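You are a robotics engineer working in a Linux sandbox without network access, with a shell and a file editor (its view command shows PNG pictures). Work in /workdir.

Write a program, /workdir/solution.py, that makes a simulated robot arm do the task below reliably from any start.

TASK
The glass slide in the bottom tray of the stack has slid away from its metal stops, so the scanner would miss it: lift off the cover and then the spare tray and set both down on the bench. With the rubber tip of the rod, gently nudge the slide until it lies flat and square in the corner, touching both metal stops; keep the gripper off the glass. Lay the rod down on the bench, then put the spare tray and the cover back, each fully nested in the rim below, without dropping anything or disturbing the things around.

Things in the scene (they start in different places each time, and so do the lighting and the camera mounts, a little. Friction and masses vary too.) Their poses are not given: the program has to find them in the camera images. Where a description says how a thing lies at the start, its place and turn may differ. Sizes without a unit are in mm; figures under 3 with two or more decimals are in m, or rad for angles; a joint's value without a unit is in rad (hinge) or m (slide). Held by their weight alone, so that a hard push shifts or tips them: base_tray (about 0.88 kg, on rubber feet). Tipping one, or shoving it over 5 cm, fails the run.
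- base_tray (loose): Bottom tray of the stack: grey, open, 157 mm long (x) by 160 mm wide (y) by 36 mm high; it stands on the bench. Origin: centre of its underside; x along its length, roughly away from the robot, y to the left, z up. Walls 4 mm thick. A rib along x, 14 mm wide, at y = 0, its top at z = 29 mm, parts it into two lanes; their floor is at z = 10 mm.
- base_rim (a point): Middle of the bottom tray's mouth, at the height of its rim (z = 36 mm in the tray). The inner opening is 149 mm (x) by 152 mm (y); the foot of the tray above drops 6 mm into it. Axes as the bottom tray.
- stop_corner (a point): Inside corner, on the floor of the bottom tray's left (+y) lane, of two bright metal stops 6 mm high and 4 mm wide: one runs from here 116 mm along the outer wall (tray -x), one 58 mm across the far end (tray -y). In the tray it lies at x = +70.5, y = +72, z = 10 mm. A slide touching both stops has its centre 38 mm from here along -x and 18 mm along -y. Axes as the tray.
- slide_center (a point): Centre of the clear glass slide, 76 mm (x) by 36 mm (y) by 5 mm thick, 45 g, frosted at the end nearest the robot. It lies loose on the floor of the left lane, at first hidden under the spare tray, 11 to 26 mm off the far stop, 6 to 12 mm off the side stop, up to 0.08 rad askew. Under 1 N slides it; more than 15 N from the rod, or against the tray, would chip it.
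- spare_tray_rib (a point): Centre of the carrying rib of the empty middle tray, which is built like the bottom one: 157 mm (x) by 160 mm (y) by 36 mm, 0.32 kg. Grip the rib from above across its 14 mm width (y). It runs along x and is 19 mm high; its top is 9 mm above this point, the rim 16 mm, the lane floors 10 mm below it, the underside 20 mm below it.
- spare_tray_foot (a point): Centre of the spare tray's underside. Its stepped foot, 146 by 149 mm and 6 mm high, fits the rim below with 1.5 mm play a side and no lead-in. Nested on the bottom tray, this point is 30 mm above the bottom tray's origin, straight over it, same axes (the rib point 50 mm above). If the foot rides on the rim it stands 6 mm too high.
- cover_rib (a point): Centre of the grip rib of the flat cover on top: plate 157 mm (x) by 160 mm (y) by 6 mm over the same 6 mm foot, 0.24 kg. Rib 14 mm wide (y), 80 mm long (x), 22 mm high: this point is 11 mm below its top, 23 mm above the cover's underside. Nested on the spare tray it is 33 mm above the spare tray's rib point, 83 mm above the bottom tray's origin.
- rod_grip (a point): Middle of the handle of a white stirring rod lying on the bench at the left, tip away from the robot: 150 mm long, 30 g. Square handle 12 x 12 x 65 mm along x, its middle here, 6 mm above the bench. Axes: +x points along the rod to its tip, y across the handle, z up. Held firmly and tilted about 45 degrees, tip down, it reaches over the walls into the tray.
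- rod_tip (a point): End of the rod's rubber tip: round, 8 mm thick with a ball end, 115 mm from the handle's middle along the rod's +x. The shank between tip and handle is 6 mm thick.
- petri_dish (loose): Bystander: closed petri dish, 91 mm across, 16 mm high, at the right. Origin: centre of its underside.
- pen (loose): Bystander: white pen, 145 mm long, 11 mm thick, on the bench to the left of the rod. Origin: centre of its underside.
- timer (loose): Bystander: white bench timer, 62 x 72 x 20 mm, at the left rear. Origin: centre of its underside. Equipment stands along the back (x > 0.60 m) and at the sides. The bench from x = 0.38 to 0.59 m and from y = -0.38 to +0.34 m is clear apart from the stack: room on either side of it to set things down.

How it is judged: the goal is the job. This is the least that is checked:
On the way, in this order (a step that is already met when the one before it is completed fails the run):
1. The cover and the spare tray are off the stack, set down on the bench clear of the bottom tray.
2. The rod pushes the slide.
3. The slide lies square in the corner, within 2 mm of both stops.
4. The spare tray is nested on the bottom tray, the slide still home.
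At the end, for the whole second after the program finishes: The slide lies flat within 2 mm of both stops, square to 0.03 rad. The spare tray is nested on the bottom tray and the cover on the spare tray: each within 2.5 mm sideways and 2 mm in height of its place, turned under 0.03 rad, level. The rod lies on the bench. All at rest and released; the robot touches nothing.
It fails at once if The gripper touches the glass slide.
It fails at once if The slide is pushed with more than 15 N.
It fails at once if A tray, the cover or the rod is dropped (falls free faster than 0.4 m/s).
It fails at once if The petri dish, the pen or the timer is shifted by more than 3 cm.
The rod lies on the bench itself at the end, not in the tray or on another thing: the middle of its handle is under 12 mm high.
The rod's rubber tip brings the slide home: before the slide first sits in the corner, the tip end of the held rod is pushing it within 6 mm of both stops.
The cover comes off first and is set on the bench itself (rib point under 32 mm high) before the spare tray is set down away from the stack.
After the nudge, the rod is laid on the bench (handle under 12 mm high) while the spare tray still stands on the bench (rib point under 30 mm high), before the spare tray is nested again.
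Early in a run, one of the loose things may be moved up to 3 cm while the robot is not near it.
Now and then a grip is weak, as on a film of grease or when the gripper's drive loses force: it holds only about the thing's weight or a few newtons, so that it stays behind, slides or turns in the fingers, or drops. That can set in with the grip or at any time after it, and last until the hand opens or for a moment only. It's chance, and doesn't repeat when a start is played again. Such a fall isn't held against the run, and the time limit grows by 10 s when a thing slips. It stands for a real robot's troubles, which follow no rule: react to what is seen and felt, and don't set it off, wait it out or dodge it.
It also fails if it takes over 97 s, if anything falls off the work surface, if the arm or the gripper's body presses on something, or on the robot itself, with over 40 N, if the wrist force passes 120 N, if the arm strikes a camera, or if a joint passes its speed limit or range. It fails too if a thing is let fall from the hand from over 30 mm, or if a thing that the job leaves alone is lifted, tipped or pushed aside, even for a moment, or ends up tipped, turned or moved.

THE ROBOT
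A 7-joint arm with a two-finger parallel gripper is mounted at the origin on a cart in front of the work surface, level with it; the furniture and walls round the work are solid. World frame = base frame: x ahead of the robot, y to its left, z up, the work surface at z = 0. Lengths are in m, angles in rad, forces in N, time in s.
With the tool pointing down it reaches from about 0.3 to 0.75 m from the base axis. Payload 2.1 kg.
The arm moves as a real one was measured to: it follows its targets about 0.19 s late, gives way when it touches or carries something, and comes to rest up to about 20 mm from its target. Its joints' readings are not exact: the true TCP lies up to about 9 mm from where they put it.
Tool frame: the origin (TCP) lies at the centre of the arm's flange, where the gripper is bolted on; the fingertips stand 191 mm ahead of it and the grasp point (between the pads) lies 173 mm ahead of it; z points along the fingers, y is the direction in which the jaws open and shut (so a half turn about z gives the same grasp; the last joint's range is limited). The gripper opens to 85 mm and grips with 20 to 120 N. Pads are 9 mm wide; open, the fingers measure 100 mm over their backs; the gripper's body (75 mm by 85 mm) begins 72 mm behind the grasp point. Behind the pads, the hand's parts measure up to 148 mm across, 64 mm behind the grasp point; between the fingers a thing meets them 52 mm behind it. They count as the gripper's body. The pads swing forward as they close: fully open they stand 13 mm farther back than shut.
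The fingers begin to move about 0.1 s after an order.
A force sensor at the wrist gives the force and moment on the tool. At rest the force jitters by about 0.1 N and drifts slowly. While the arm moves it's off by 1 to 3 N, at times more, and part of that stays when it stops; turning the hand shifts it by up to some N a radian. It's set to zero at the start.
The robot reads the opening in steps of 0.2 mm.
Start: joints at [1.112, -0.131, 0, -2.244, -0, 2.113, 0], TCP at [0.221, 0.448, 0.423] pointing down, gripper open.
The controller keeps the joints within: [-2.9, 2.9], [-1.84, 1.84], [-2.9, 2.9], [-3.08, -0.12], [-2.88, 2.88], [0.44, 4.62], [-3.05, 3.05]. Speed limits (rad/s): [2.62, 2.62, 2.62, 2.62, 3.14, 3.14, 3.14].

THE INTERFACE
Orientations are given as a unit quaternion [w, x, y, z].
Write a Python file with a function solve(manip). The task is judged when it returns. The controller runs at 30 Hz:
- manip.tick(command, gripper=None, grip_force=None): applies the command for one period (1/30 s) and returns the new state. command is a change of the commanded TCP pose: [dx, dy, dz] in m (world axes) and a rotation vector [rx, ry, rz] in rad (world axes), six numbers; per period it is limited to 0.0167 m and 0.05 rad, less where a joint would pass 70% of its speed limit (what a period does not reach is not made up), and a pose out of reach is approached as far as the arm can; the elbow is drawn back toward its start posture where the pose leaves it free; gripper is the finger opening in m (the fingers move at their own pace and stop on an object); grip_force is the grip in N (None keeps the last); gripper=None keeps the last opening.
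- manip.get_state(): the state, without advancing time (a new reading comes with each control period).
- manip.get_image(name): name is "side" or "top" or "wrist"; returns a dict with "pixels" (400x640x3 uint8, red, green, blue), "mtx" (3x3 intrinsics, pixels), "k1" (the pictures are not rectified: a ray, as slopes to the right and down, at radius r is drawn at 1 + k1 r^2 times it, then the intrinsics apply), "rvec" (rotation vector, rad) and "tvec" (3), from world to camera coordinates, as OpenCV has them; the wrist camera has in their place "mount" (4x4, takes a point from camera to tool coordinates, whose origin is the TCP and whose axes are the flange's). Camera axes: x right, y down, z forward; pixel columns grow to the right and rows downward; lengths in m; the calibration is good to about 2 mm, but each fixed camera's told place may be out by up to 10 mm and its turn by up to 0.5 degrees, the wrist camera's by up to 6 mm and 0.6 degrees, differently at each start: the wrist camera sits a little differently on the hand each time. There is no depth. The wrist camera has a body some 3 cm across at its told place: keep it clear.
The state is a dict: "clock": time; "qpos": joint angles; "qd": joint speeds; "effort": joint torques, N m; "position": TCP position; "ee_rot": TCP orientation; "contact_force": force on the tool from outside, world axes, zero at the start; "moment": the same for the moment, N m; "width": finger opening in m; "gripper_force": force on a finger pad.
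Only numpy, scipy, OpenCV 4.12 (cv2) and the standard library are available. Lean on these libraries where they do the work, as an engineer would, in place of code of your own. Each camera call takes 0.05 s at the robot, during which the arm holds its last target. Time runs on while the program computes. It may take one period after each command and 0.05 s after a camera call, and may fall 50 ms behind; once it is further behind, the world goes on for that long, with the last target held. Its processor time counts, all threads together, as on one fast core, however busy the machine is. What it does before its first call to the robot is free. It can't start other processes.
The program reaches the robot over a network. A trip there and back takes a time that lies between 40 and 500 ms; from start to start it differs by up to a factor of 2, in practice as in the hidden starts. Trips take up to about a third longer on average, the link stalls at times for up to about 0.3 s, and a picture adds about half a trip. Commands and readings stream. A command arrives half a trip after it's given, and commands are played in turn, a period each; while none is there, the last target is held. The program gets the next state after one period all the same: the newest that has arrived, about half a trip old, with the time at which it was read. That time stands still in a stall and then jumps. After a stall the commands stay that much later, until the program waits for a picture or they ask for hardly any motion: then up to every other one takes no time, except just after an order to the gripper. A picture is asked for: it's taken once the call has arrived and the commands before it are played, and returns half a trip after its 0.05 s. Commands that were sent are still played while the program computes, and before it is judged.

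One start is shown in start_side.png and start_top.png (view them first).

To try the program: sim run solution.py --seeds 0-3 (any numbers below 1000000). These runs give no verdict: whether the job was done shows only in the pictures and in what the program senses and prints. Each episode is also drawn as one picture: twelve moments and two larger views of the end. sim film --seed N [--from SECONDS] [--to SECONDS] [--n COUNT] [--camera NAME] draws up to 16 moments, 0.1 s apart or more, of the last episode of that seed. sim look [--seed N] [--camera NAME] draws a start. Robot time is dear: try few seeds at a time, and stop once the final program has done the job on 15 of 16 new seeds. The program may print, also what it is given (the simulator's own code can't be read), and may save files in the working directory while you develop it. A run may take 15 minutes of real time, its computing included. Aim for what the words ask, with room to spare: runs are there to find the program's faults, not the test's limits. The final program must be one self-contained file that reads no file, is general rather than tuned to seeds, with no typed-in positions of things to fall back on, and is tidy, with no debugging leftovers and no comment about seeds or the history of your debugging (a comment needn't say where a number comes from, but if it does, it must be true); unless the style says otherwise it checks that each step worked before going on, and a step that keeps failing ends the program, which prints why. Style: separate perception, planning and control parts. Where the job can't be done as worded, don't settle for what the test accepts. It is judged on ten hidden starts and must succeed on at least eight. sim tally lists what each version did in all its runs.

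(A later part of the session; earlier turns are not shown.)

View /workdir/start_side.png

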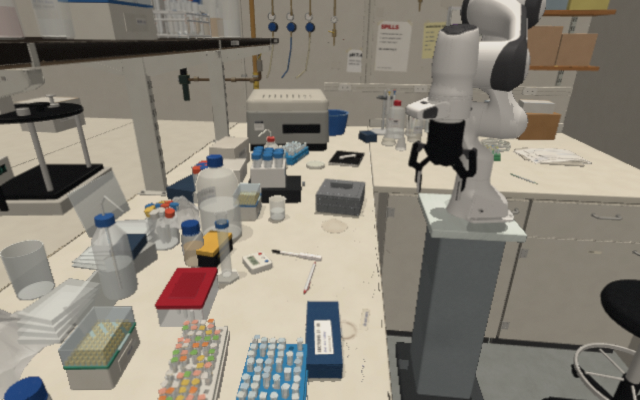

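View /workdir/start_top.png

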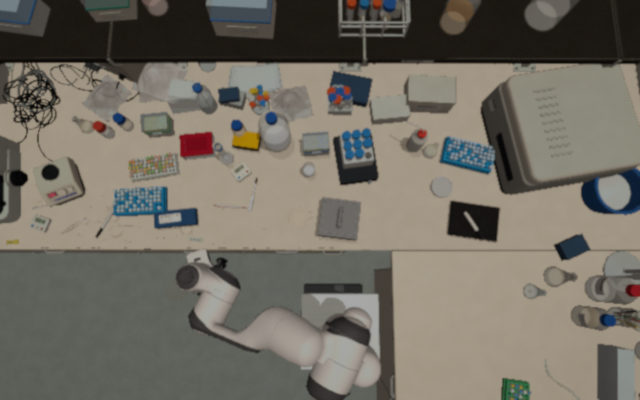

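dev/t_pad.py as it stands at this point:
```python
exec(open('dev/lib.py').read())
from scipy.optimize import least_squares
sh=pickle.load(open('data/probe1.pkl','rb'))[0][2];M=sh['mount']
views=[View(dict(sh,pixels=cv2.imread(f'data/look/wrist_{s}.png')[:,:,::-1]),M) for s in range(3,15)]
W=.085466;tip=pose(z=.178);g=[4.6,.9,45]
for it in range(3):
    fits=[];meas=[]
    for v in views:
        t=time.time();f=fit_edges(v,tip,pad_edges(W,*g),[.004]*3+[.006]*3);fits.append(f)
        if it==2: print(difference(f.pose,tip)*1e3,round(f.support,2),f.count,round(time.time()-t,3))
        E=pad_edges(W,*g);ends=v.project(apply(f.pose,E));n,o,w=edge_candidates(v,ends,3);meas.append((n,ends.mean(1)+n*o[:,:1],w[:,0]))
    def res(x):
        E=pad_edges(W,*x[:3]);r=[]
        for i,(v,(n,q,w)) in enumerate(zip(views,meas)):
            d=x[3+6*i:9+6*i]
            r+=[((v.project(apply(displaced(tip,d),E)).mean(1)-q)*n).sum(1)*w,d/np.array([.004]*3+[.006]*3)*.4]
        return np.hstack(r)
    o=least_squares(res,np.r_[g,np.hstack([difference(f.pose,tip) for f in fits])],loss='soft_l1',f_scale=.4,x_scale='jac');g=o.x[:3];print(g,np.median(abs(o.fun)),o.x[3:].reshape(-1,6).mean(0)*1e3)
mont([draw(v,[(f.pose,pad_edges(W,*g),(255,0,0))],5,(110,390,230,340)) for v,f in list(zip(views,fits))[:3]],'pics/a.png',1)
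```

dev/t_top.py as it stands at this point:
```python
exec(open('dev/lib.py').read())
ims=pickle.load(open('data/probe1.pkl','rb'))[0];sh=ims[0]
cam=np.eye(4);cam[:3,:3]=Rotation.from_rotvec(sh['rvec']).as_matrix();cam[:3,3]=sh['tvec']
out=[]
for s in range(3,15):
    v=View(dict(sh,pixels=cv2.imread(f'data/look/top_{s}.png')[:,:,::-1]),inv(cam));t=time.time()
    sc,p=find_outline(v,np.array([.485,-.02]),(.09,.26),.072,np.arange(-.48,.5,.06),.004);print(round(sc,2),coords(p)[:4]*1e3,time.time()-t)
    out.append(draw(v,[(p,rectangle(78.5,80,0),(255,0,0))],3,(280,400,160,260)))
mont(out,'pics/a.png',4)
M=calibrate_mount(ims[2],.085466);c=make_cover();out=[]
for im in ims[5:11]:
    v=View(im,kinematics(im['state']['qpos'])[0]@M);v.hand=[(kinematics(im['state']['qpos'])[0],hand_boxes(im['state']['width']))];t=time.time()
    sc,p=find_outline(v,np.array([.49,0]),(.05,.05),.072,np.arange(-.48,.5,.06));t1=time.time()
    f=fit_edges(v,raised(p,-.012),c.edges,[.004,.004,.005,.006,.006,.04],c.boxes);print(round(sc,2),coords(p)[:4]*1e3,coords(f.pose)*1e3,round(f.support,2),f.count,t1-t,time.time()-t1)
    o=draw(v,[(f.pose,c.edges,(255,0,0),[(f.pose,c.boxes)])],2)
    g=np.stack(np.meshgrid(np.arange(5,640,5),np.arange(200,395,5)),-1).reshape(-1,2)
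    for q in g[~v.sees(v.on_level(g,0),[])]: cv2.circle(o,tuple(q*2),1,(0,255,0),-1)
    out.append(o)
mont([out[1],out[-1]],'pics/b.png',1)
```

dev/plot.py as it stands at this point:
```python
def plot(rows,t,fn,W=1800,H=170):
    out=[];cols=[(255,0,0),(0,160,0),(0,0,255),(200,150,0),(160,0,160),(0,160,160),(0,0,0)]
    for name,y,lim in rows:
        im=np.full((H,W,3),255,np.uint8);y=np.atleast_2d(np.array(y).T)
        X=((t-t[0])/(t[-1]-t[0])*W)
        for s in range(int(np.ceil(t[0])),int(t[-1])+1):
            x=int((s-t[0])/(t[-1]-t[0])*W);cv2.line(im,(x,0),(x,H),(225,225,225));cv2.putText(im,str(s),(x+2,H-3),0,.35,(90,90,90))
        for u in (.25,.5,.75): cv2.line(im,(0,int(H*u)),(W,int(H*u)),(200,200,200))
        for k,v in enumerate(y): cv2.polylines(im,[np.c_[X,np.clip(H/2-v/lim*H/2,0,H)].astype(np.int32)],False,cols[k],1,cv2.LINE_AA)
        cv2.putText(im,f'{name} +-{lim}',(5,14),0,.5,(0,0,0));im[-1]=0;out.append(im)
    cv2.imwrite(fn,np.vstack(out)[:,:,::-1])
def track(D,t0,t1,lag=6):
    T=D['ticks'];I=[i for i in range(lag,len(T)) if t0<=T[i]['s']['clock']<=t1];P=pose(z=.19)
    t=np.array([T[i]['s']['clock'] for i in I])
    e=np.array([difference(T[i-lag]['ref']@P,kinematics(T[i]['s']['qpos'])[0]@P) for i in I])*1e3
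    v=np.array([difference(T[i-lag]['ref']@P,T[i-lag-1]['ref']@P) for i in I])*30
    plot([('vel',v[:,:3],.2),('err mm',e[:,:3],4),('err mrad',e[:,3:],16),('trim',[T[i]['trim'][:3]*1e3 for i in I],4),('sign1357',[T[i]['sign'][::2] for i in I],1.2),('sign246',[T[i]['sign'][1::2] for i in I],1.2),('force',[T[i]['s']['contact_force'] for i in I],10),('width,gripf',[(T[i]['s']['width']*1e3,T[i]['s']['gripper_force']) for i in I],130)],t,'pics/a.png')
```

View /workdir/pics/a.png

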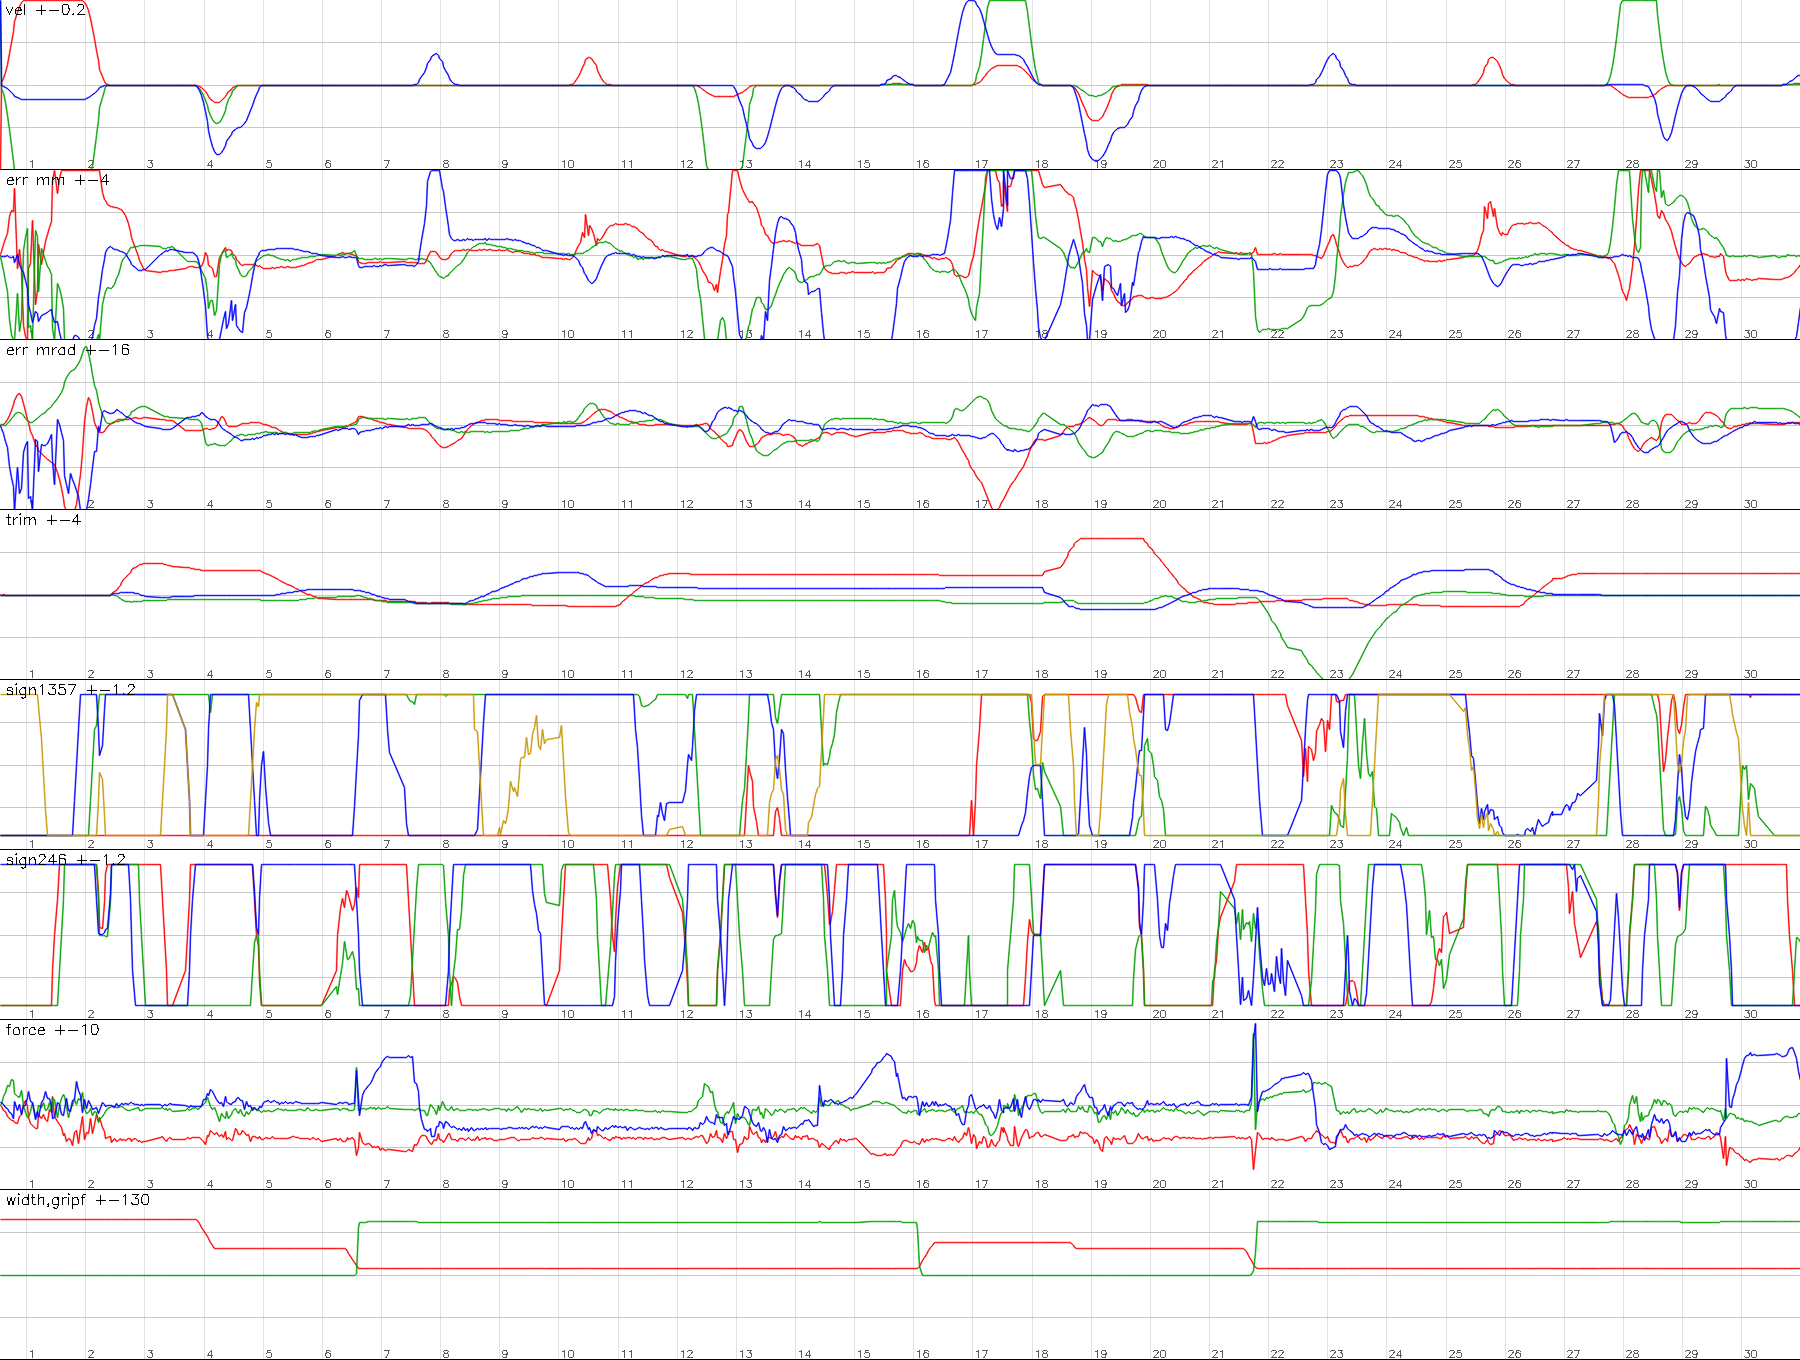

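```bash
cd /workdir; cat > dev/refit.py <<'E'
exec(open('dev/lib.py').read())
from scipy.optimize import least_squares
np.set_printoptions(precision=3)
def frames(q):
    T=np.eye(4);o=[]
    for (a,d,al),t in zip(LINKS,q):
        ca,sa,c,s=np.cos(al),np.sin(al),np.cos(t),np.sin(t)
        T=T@np.array([[c,-s,0,a],[s*ca,c*ca,-sa,-d*sa],[s*sa,c*sa,ca,d*ca],[0,0,0,1]]);o.append(T)
    return np.array(o)
def Yg(F):
    Y=np.zeros((7,12))
    for l in range(1,7):
        Y[:l+1,2*l-2:2*l]=np.cross(F[:l+1,None,:3,2],F[l,:3,:2].T[None])[...,2]
    return Y
A=[];b=[];js=[];rest=[];vv=[]
for fn in sys.argv[1:]:
    T=pickle.load(open(fn,'rb'))['ticks']
    t=np.array([l['s']['clock'] for l in T]);_,u=np.unique(t,return_index=True)
    g=lambda k:np.array([T[i]['s'][k] for i in u]);Q,E,V,G,W=g('qpos'),g('effort'),g('qd'),g('gripper_force'),g('width');t=t[u];Acc=np.gradient(V,t,axis=0)
    for i in range(20,len(t)-10):
        if t[i+1]-t[i-1]>.1 or (W[i-8:i+8]<.02).any() and T[u[i]]['load']>1 or (W[i-8:i+8]<.002).any(): continue
        if (W[i-8:i+8]<.02).any() and '-r' not in fn: continue
        F=frames(Q[i]);Y=Yg(F);P,J,_=kinematics(Q[i])
        for j in range(7):
            if np.abs(V[i-1:i+2,j]).min()>.004 and V[i-1,j]*V[i+1,j]>0:
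                e=np.eye(7)[j];A.append(np.r_[Y[j],e,e*np.sign(V[i,j]),(J[:3].T@J[:3]@Acc[i])[j],e*Acc[i,j]]);b.append(E[i,j]);js.append(j);vv.append(V[i,j])
        k=u[i]
        if max(np.abs(T[m]['c']*[1,1,1,.25,.25,.25]).max() for m in range(k-12,k))<.0003 and t[i]<46.5:
            rest.append((J,difference(T[k-5]['cmd'],P),Y,E[i],V[i],t[i]))
A=np.array(A);b=np.array(b);js=np.array(js);vv=np.array(vv)
Rg=np.zeros((7,A.shape[1]));Rg[:,12:19]=np.eye(7)*.5;A2=np.vstack([A,Rg]);b2=np.r_[b,np.zeros(7)]
x=least_squares(lambda x:A2@x-b2,np.zeros(A.shape[1]),jac=lambda x:A2,loss='soft_l1',f_scale=.05).x;r=b-A@x
print('m',x[:12],'\nb',x[12:19],'\nf',x[19:26],'\nM',x[26],x[27:]);print([(np.median(np.abs(r[js==j])).round(3),(js==j).sum()) for j in range(7)])
for j in range(7):
    bb=[-2,-.3,-.1,-.03,-.01,0,.01,.03,.1,.3,2];print(j+1,*['%5.2f'%np.median(r[m]) if (m:=(js==j)&(vv>bb[k])&(vv<bb[k+1])).sum()>3 else '     ' for k in range(10)])
def off(p,full=False):
    A=[];b=[]
    for J,e,Y,E,V,t in rest:
        K=JOINT_SPRING*p[0]+J.T@np.diag([p[1]]*3+[p[2]]*3)@J;D=JOINT_DAMPER+J.T@FLANGE_DAMPER@J;C=J@np.linalg.inv(K)
        b.append(e-C@(E-Y@x[:12]-x[12:19]+D@V));A.append(np.c_[C,C@J[2]])
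    A=np.vstack(A);b=np.hstack(b);w=np.tile([1,1,1,.25,.25,.25],len(rest))
    y=np.linalg.lstsq(np.vstack([A*w[:,None],np.eye(8)*[*[1e-3]*7,1e-4]]),np.r_[b*w,np.zeros(8)])[0]
    return (y,(A@y-b).reshape(-1,6)) if full else (A@y-b)*w
print(len(rest));y,r=off([1,400,15],True);print(y,r.std(0)*1e3)
o=least_squares(off,[1,400,15],x_scale=[1,400,15],gtol=1e-14);print(o.x);y,r=off(o.x,True);print(y,r.std(0)*1e3)
E
python3 dev/refit.py data/run_*
cat > dev/t_geo.py <<'E'
exec(open('dev/lib.py').read())
D=pickle.load(open(sorted(glob.glob('data/run_*'))[0],'rb'));S=D['shots'];M=calibrate_mount(S[0],.085466)
V=lambda i:wrist_view(S[i],kinematics(S[i]['state']['qpos'])[0],M,S[i]['state']['width'])
P={i:a[1] for t,i,a in D['notes'] if a[0] in('tray','cover') if isinstance(a[0],str)}
def plan(v,T,z,hx=90,hy=90,k=5):
    g=np.stack([*np.meshgrid(np.arange(hx*k,-hx*k,-1)/k/1e3,np.arange(hy*k,-hy*k,-1)/k/1e3,indexing='ij'),np.full((2*hx*k,2*hy*k),z)],-1)
    im=(255*(v.sample(v.project(apply(T,g)))/255)**.6).astype(np.uint8)
    for x in range(-80,81,10):
        for y in range(-80,81,10): cv2.circle(im,((hy-y)*k,(hx-x)*k),1,(255,0,0),-1)
    return im
mont([plan(V(i),P[i],.010) for i in (9,15,19,10)],'pics/b.png')
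mont([(255*(S[i]['pixels'][c]/255)**.8).astype(np.uint8) for i,c in((21,np.s_[120:300,240:360]),(20,np.s_[0:180,240:360]),(7,np.s_[60:240,110:230]))],'pics/a.png',3,5)
E
python3 dev/t_geo.py
```

View /workdir/pics/b.png

View /workdir/pics/a.png

```text
m [ -0.437 -34.548   6.321   0.002  -7.504  23.553  -0.757   0.923   2.026  -2.729  -0.099   0.12 ] 
b [-0.448 -0.06   0.578 -2.295 -0.143  0.361 -0.01 ] 
f [0.93  1.112 0.76  0.917 0.807 0.73  0.528] 
M 4.410026166384138 [0.21  0.804 0.12  0.061 0.066 0.092 0.038]
[(np.float64(0.043), np.int64(445)), (np.float64(0.058), np.int64(322)), (np.float64(0.047), np.int64(410)), (np.float64(0.079), np.int64(261)), (np.float64(0.014), np.int64(329)), (np.float64(0.04), np.int64(269)), (np.float64(0.02), np.int64(312))]
1  0.29 -0.00 -0.02 -0.04        0.01  0.02  0.00 -0.15      
2  0.09 -0.00 -0.06 -0.00  0.01  0.00 -0.00 -0.04  0.01  0.06
3  0.22  0.19 -0.01 -0.02 -0.02 -0.00  0.06  0.01 -0.01 -0.16
4  0.01  0.07 -0.01 -0.00 -0.01  0.11  0.08 -0.04 -0.02 -0.08
5  0.04  0.01 -0.01 -0.01 -0.01  0.01 -0.00  0.00 -0.09  0.01
6  0.02 -0.02 -0.00 -0.04              0.03 -0.06 -0.00 -0.01
7  0.06 -0.00 -0.01 -0.00 -0.00  0.02 -0.02  0.02 -0.02  0.02
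20
[-0.055 -0.039  0.087 -0.043 -0.131 -0.349  0.007  1.875] [0.063 0.043 0.046 0.179 0.249 0.216]
[  0.978 580.606  15.293]
[ 0.025 -0.211  0.    -0.215 -0.11  -0.415  0.003  2.411] [0.071 0.029 0.038 0.045 0.152 0.213]
Traceback (most recent call last):
  File "/workdir/dev/t_geo.py", line 4, in <module>
    P={i:a[1] for t,i,a in D['notes'] if a[0] in('tray','cover') if isinstance(a[0],str)}
                                         ^^^^^^^^^^^^^^^^^^^^^^^
ValueError: The truth value of an array with more than one element is ambiguous. Use a.any() or a.all()
```

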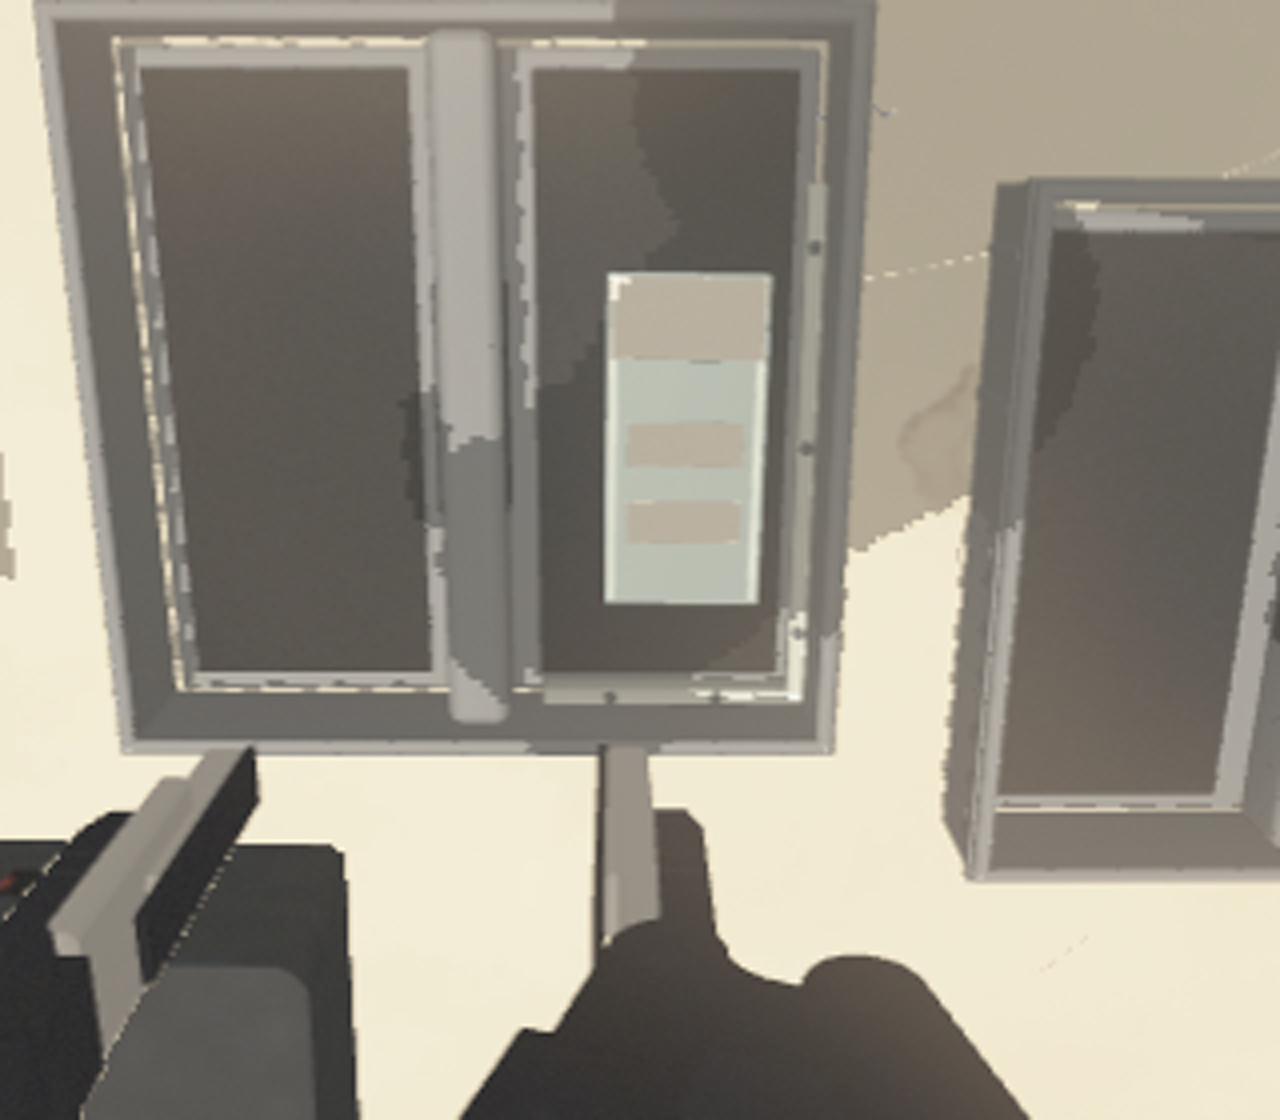

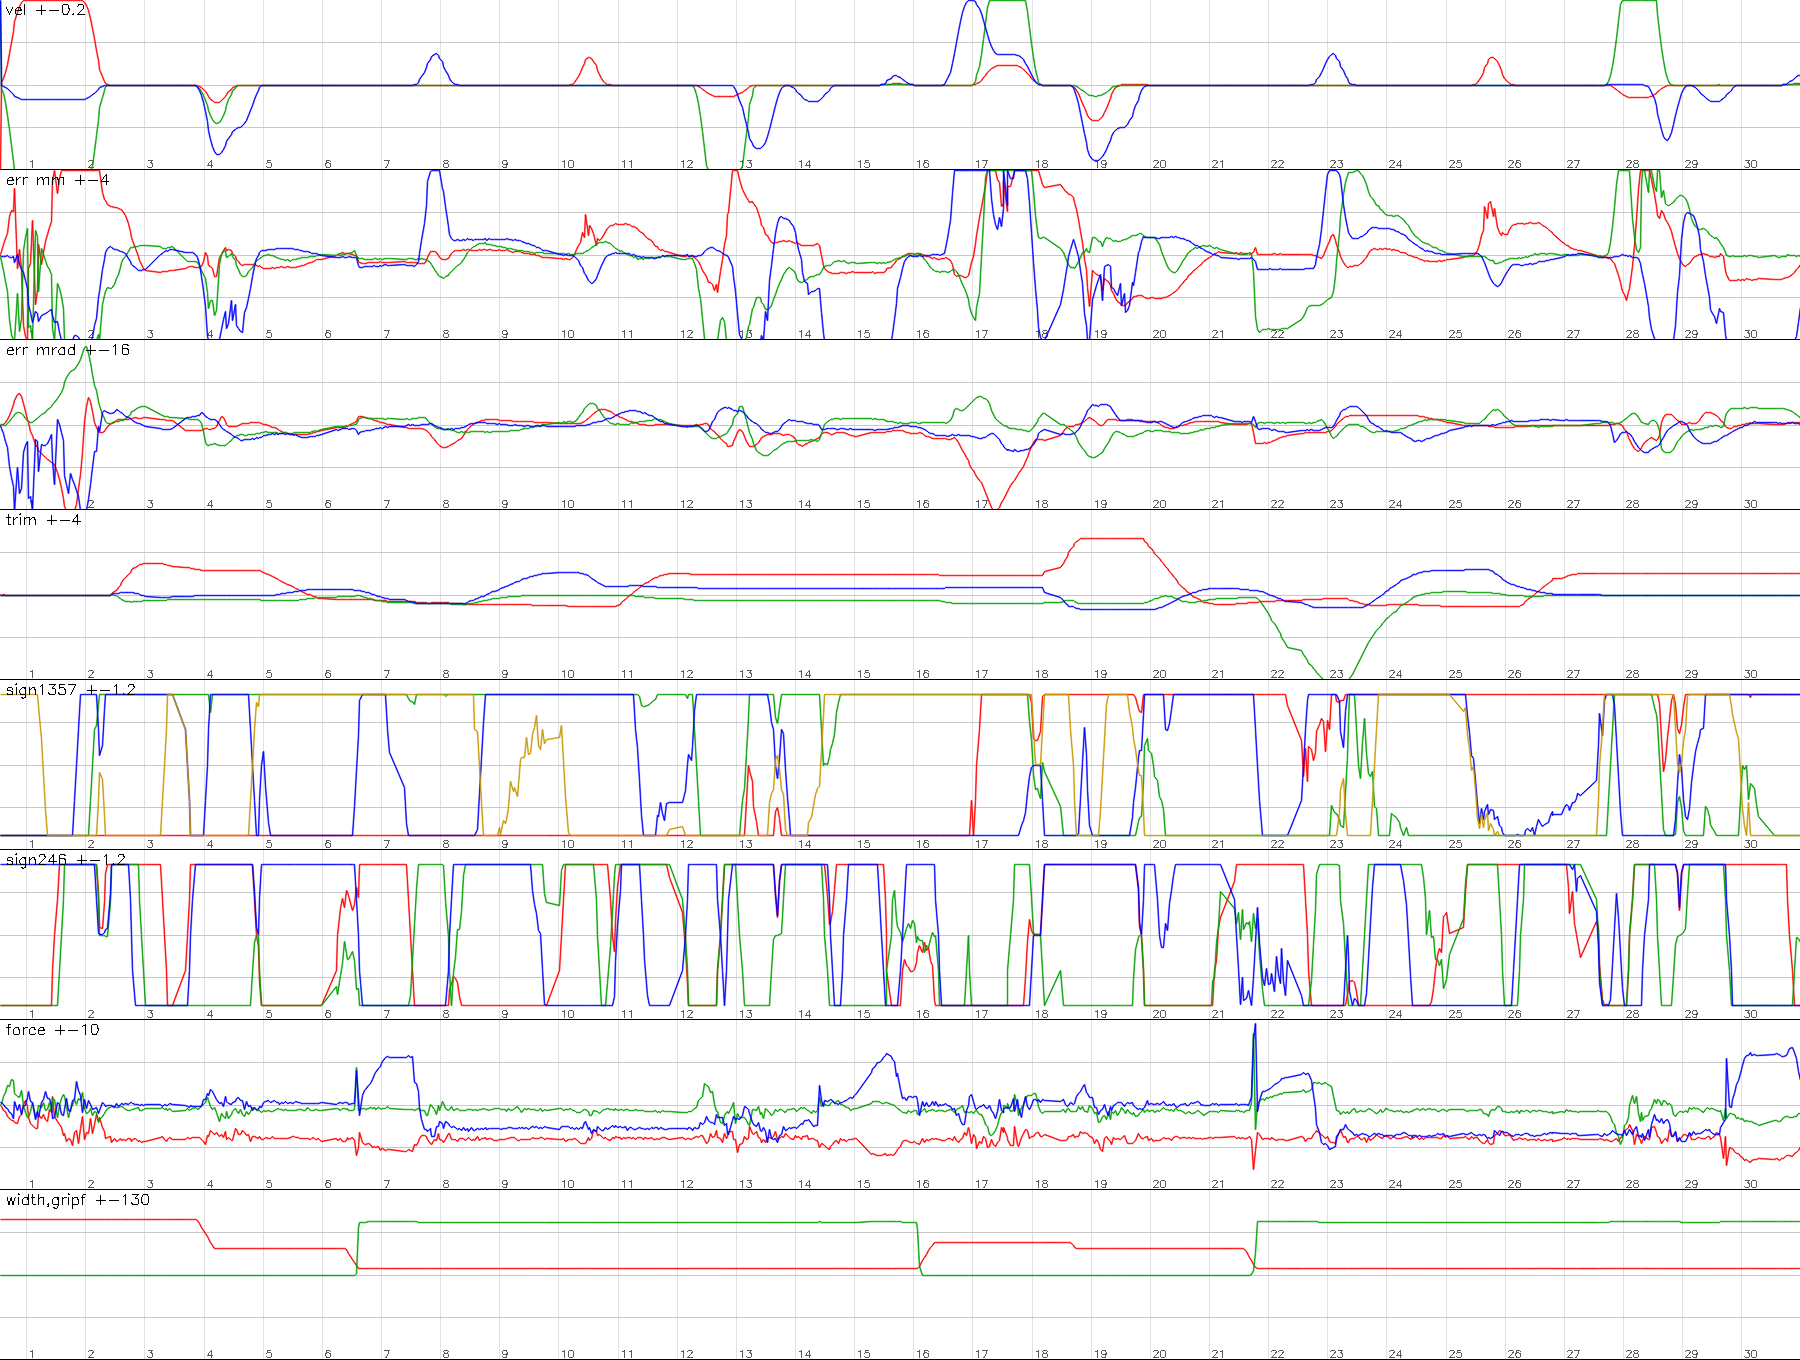

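```bash
cd /workdir; sed -i "s/if a\[0\] in('tray','cover') if isinstance(a\[0\],str)/if isinstance(a[0],str) and a[0] in('tray','cover')/" dev/t_geo.py; rm pics/a.png pics/b.png; python3 dev/t_geo.py
```

View /workdir/pics/b.png

View /workdir/pics/a.png

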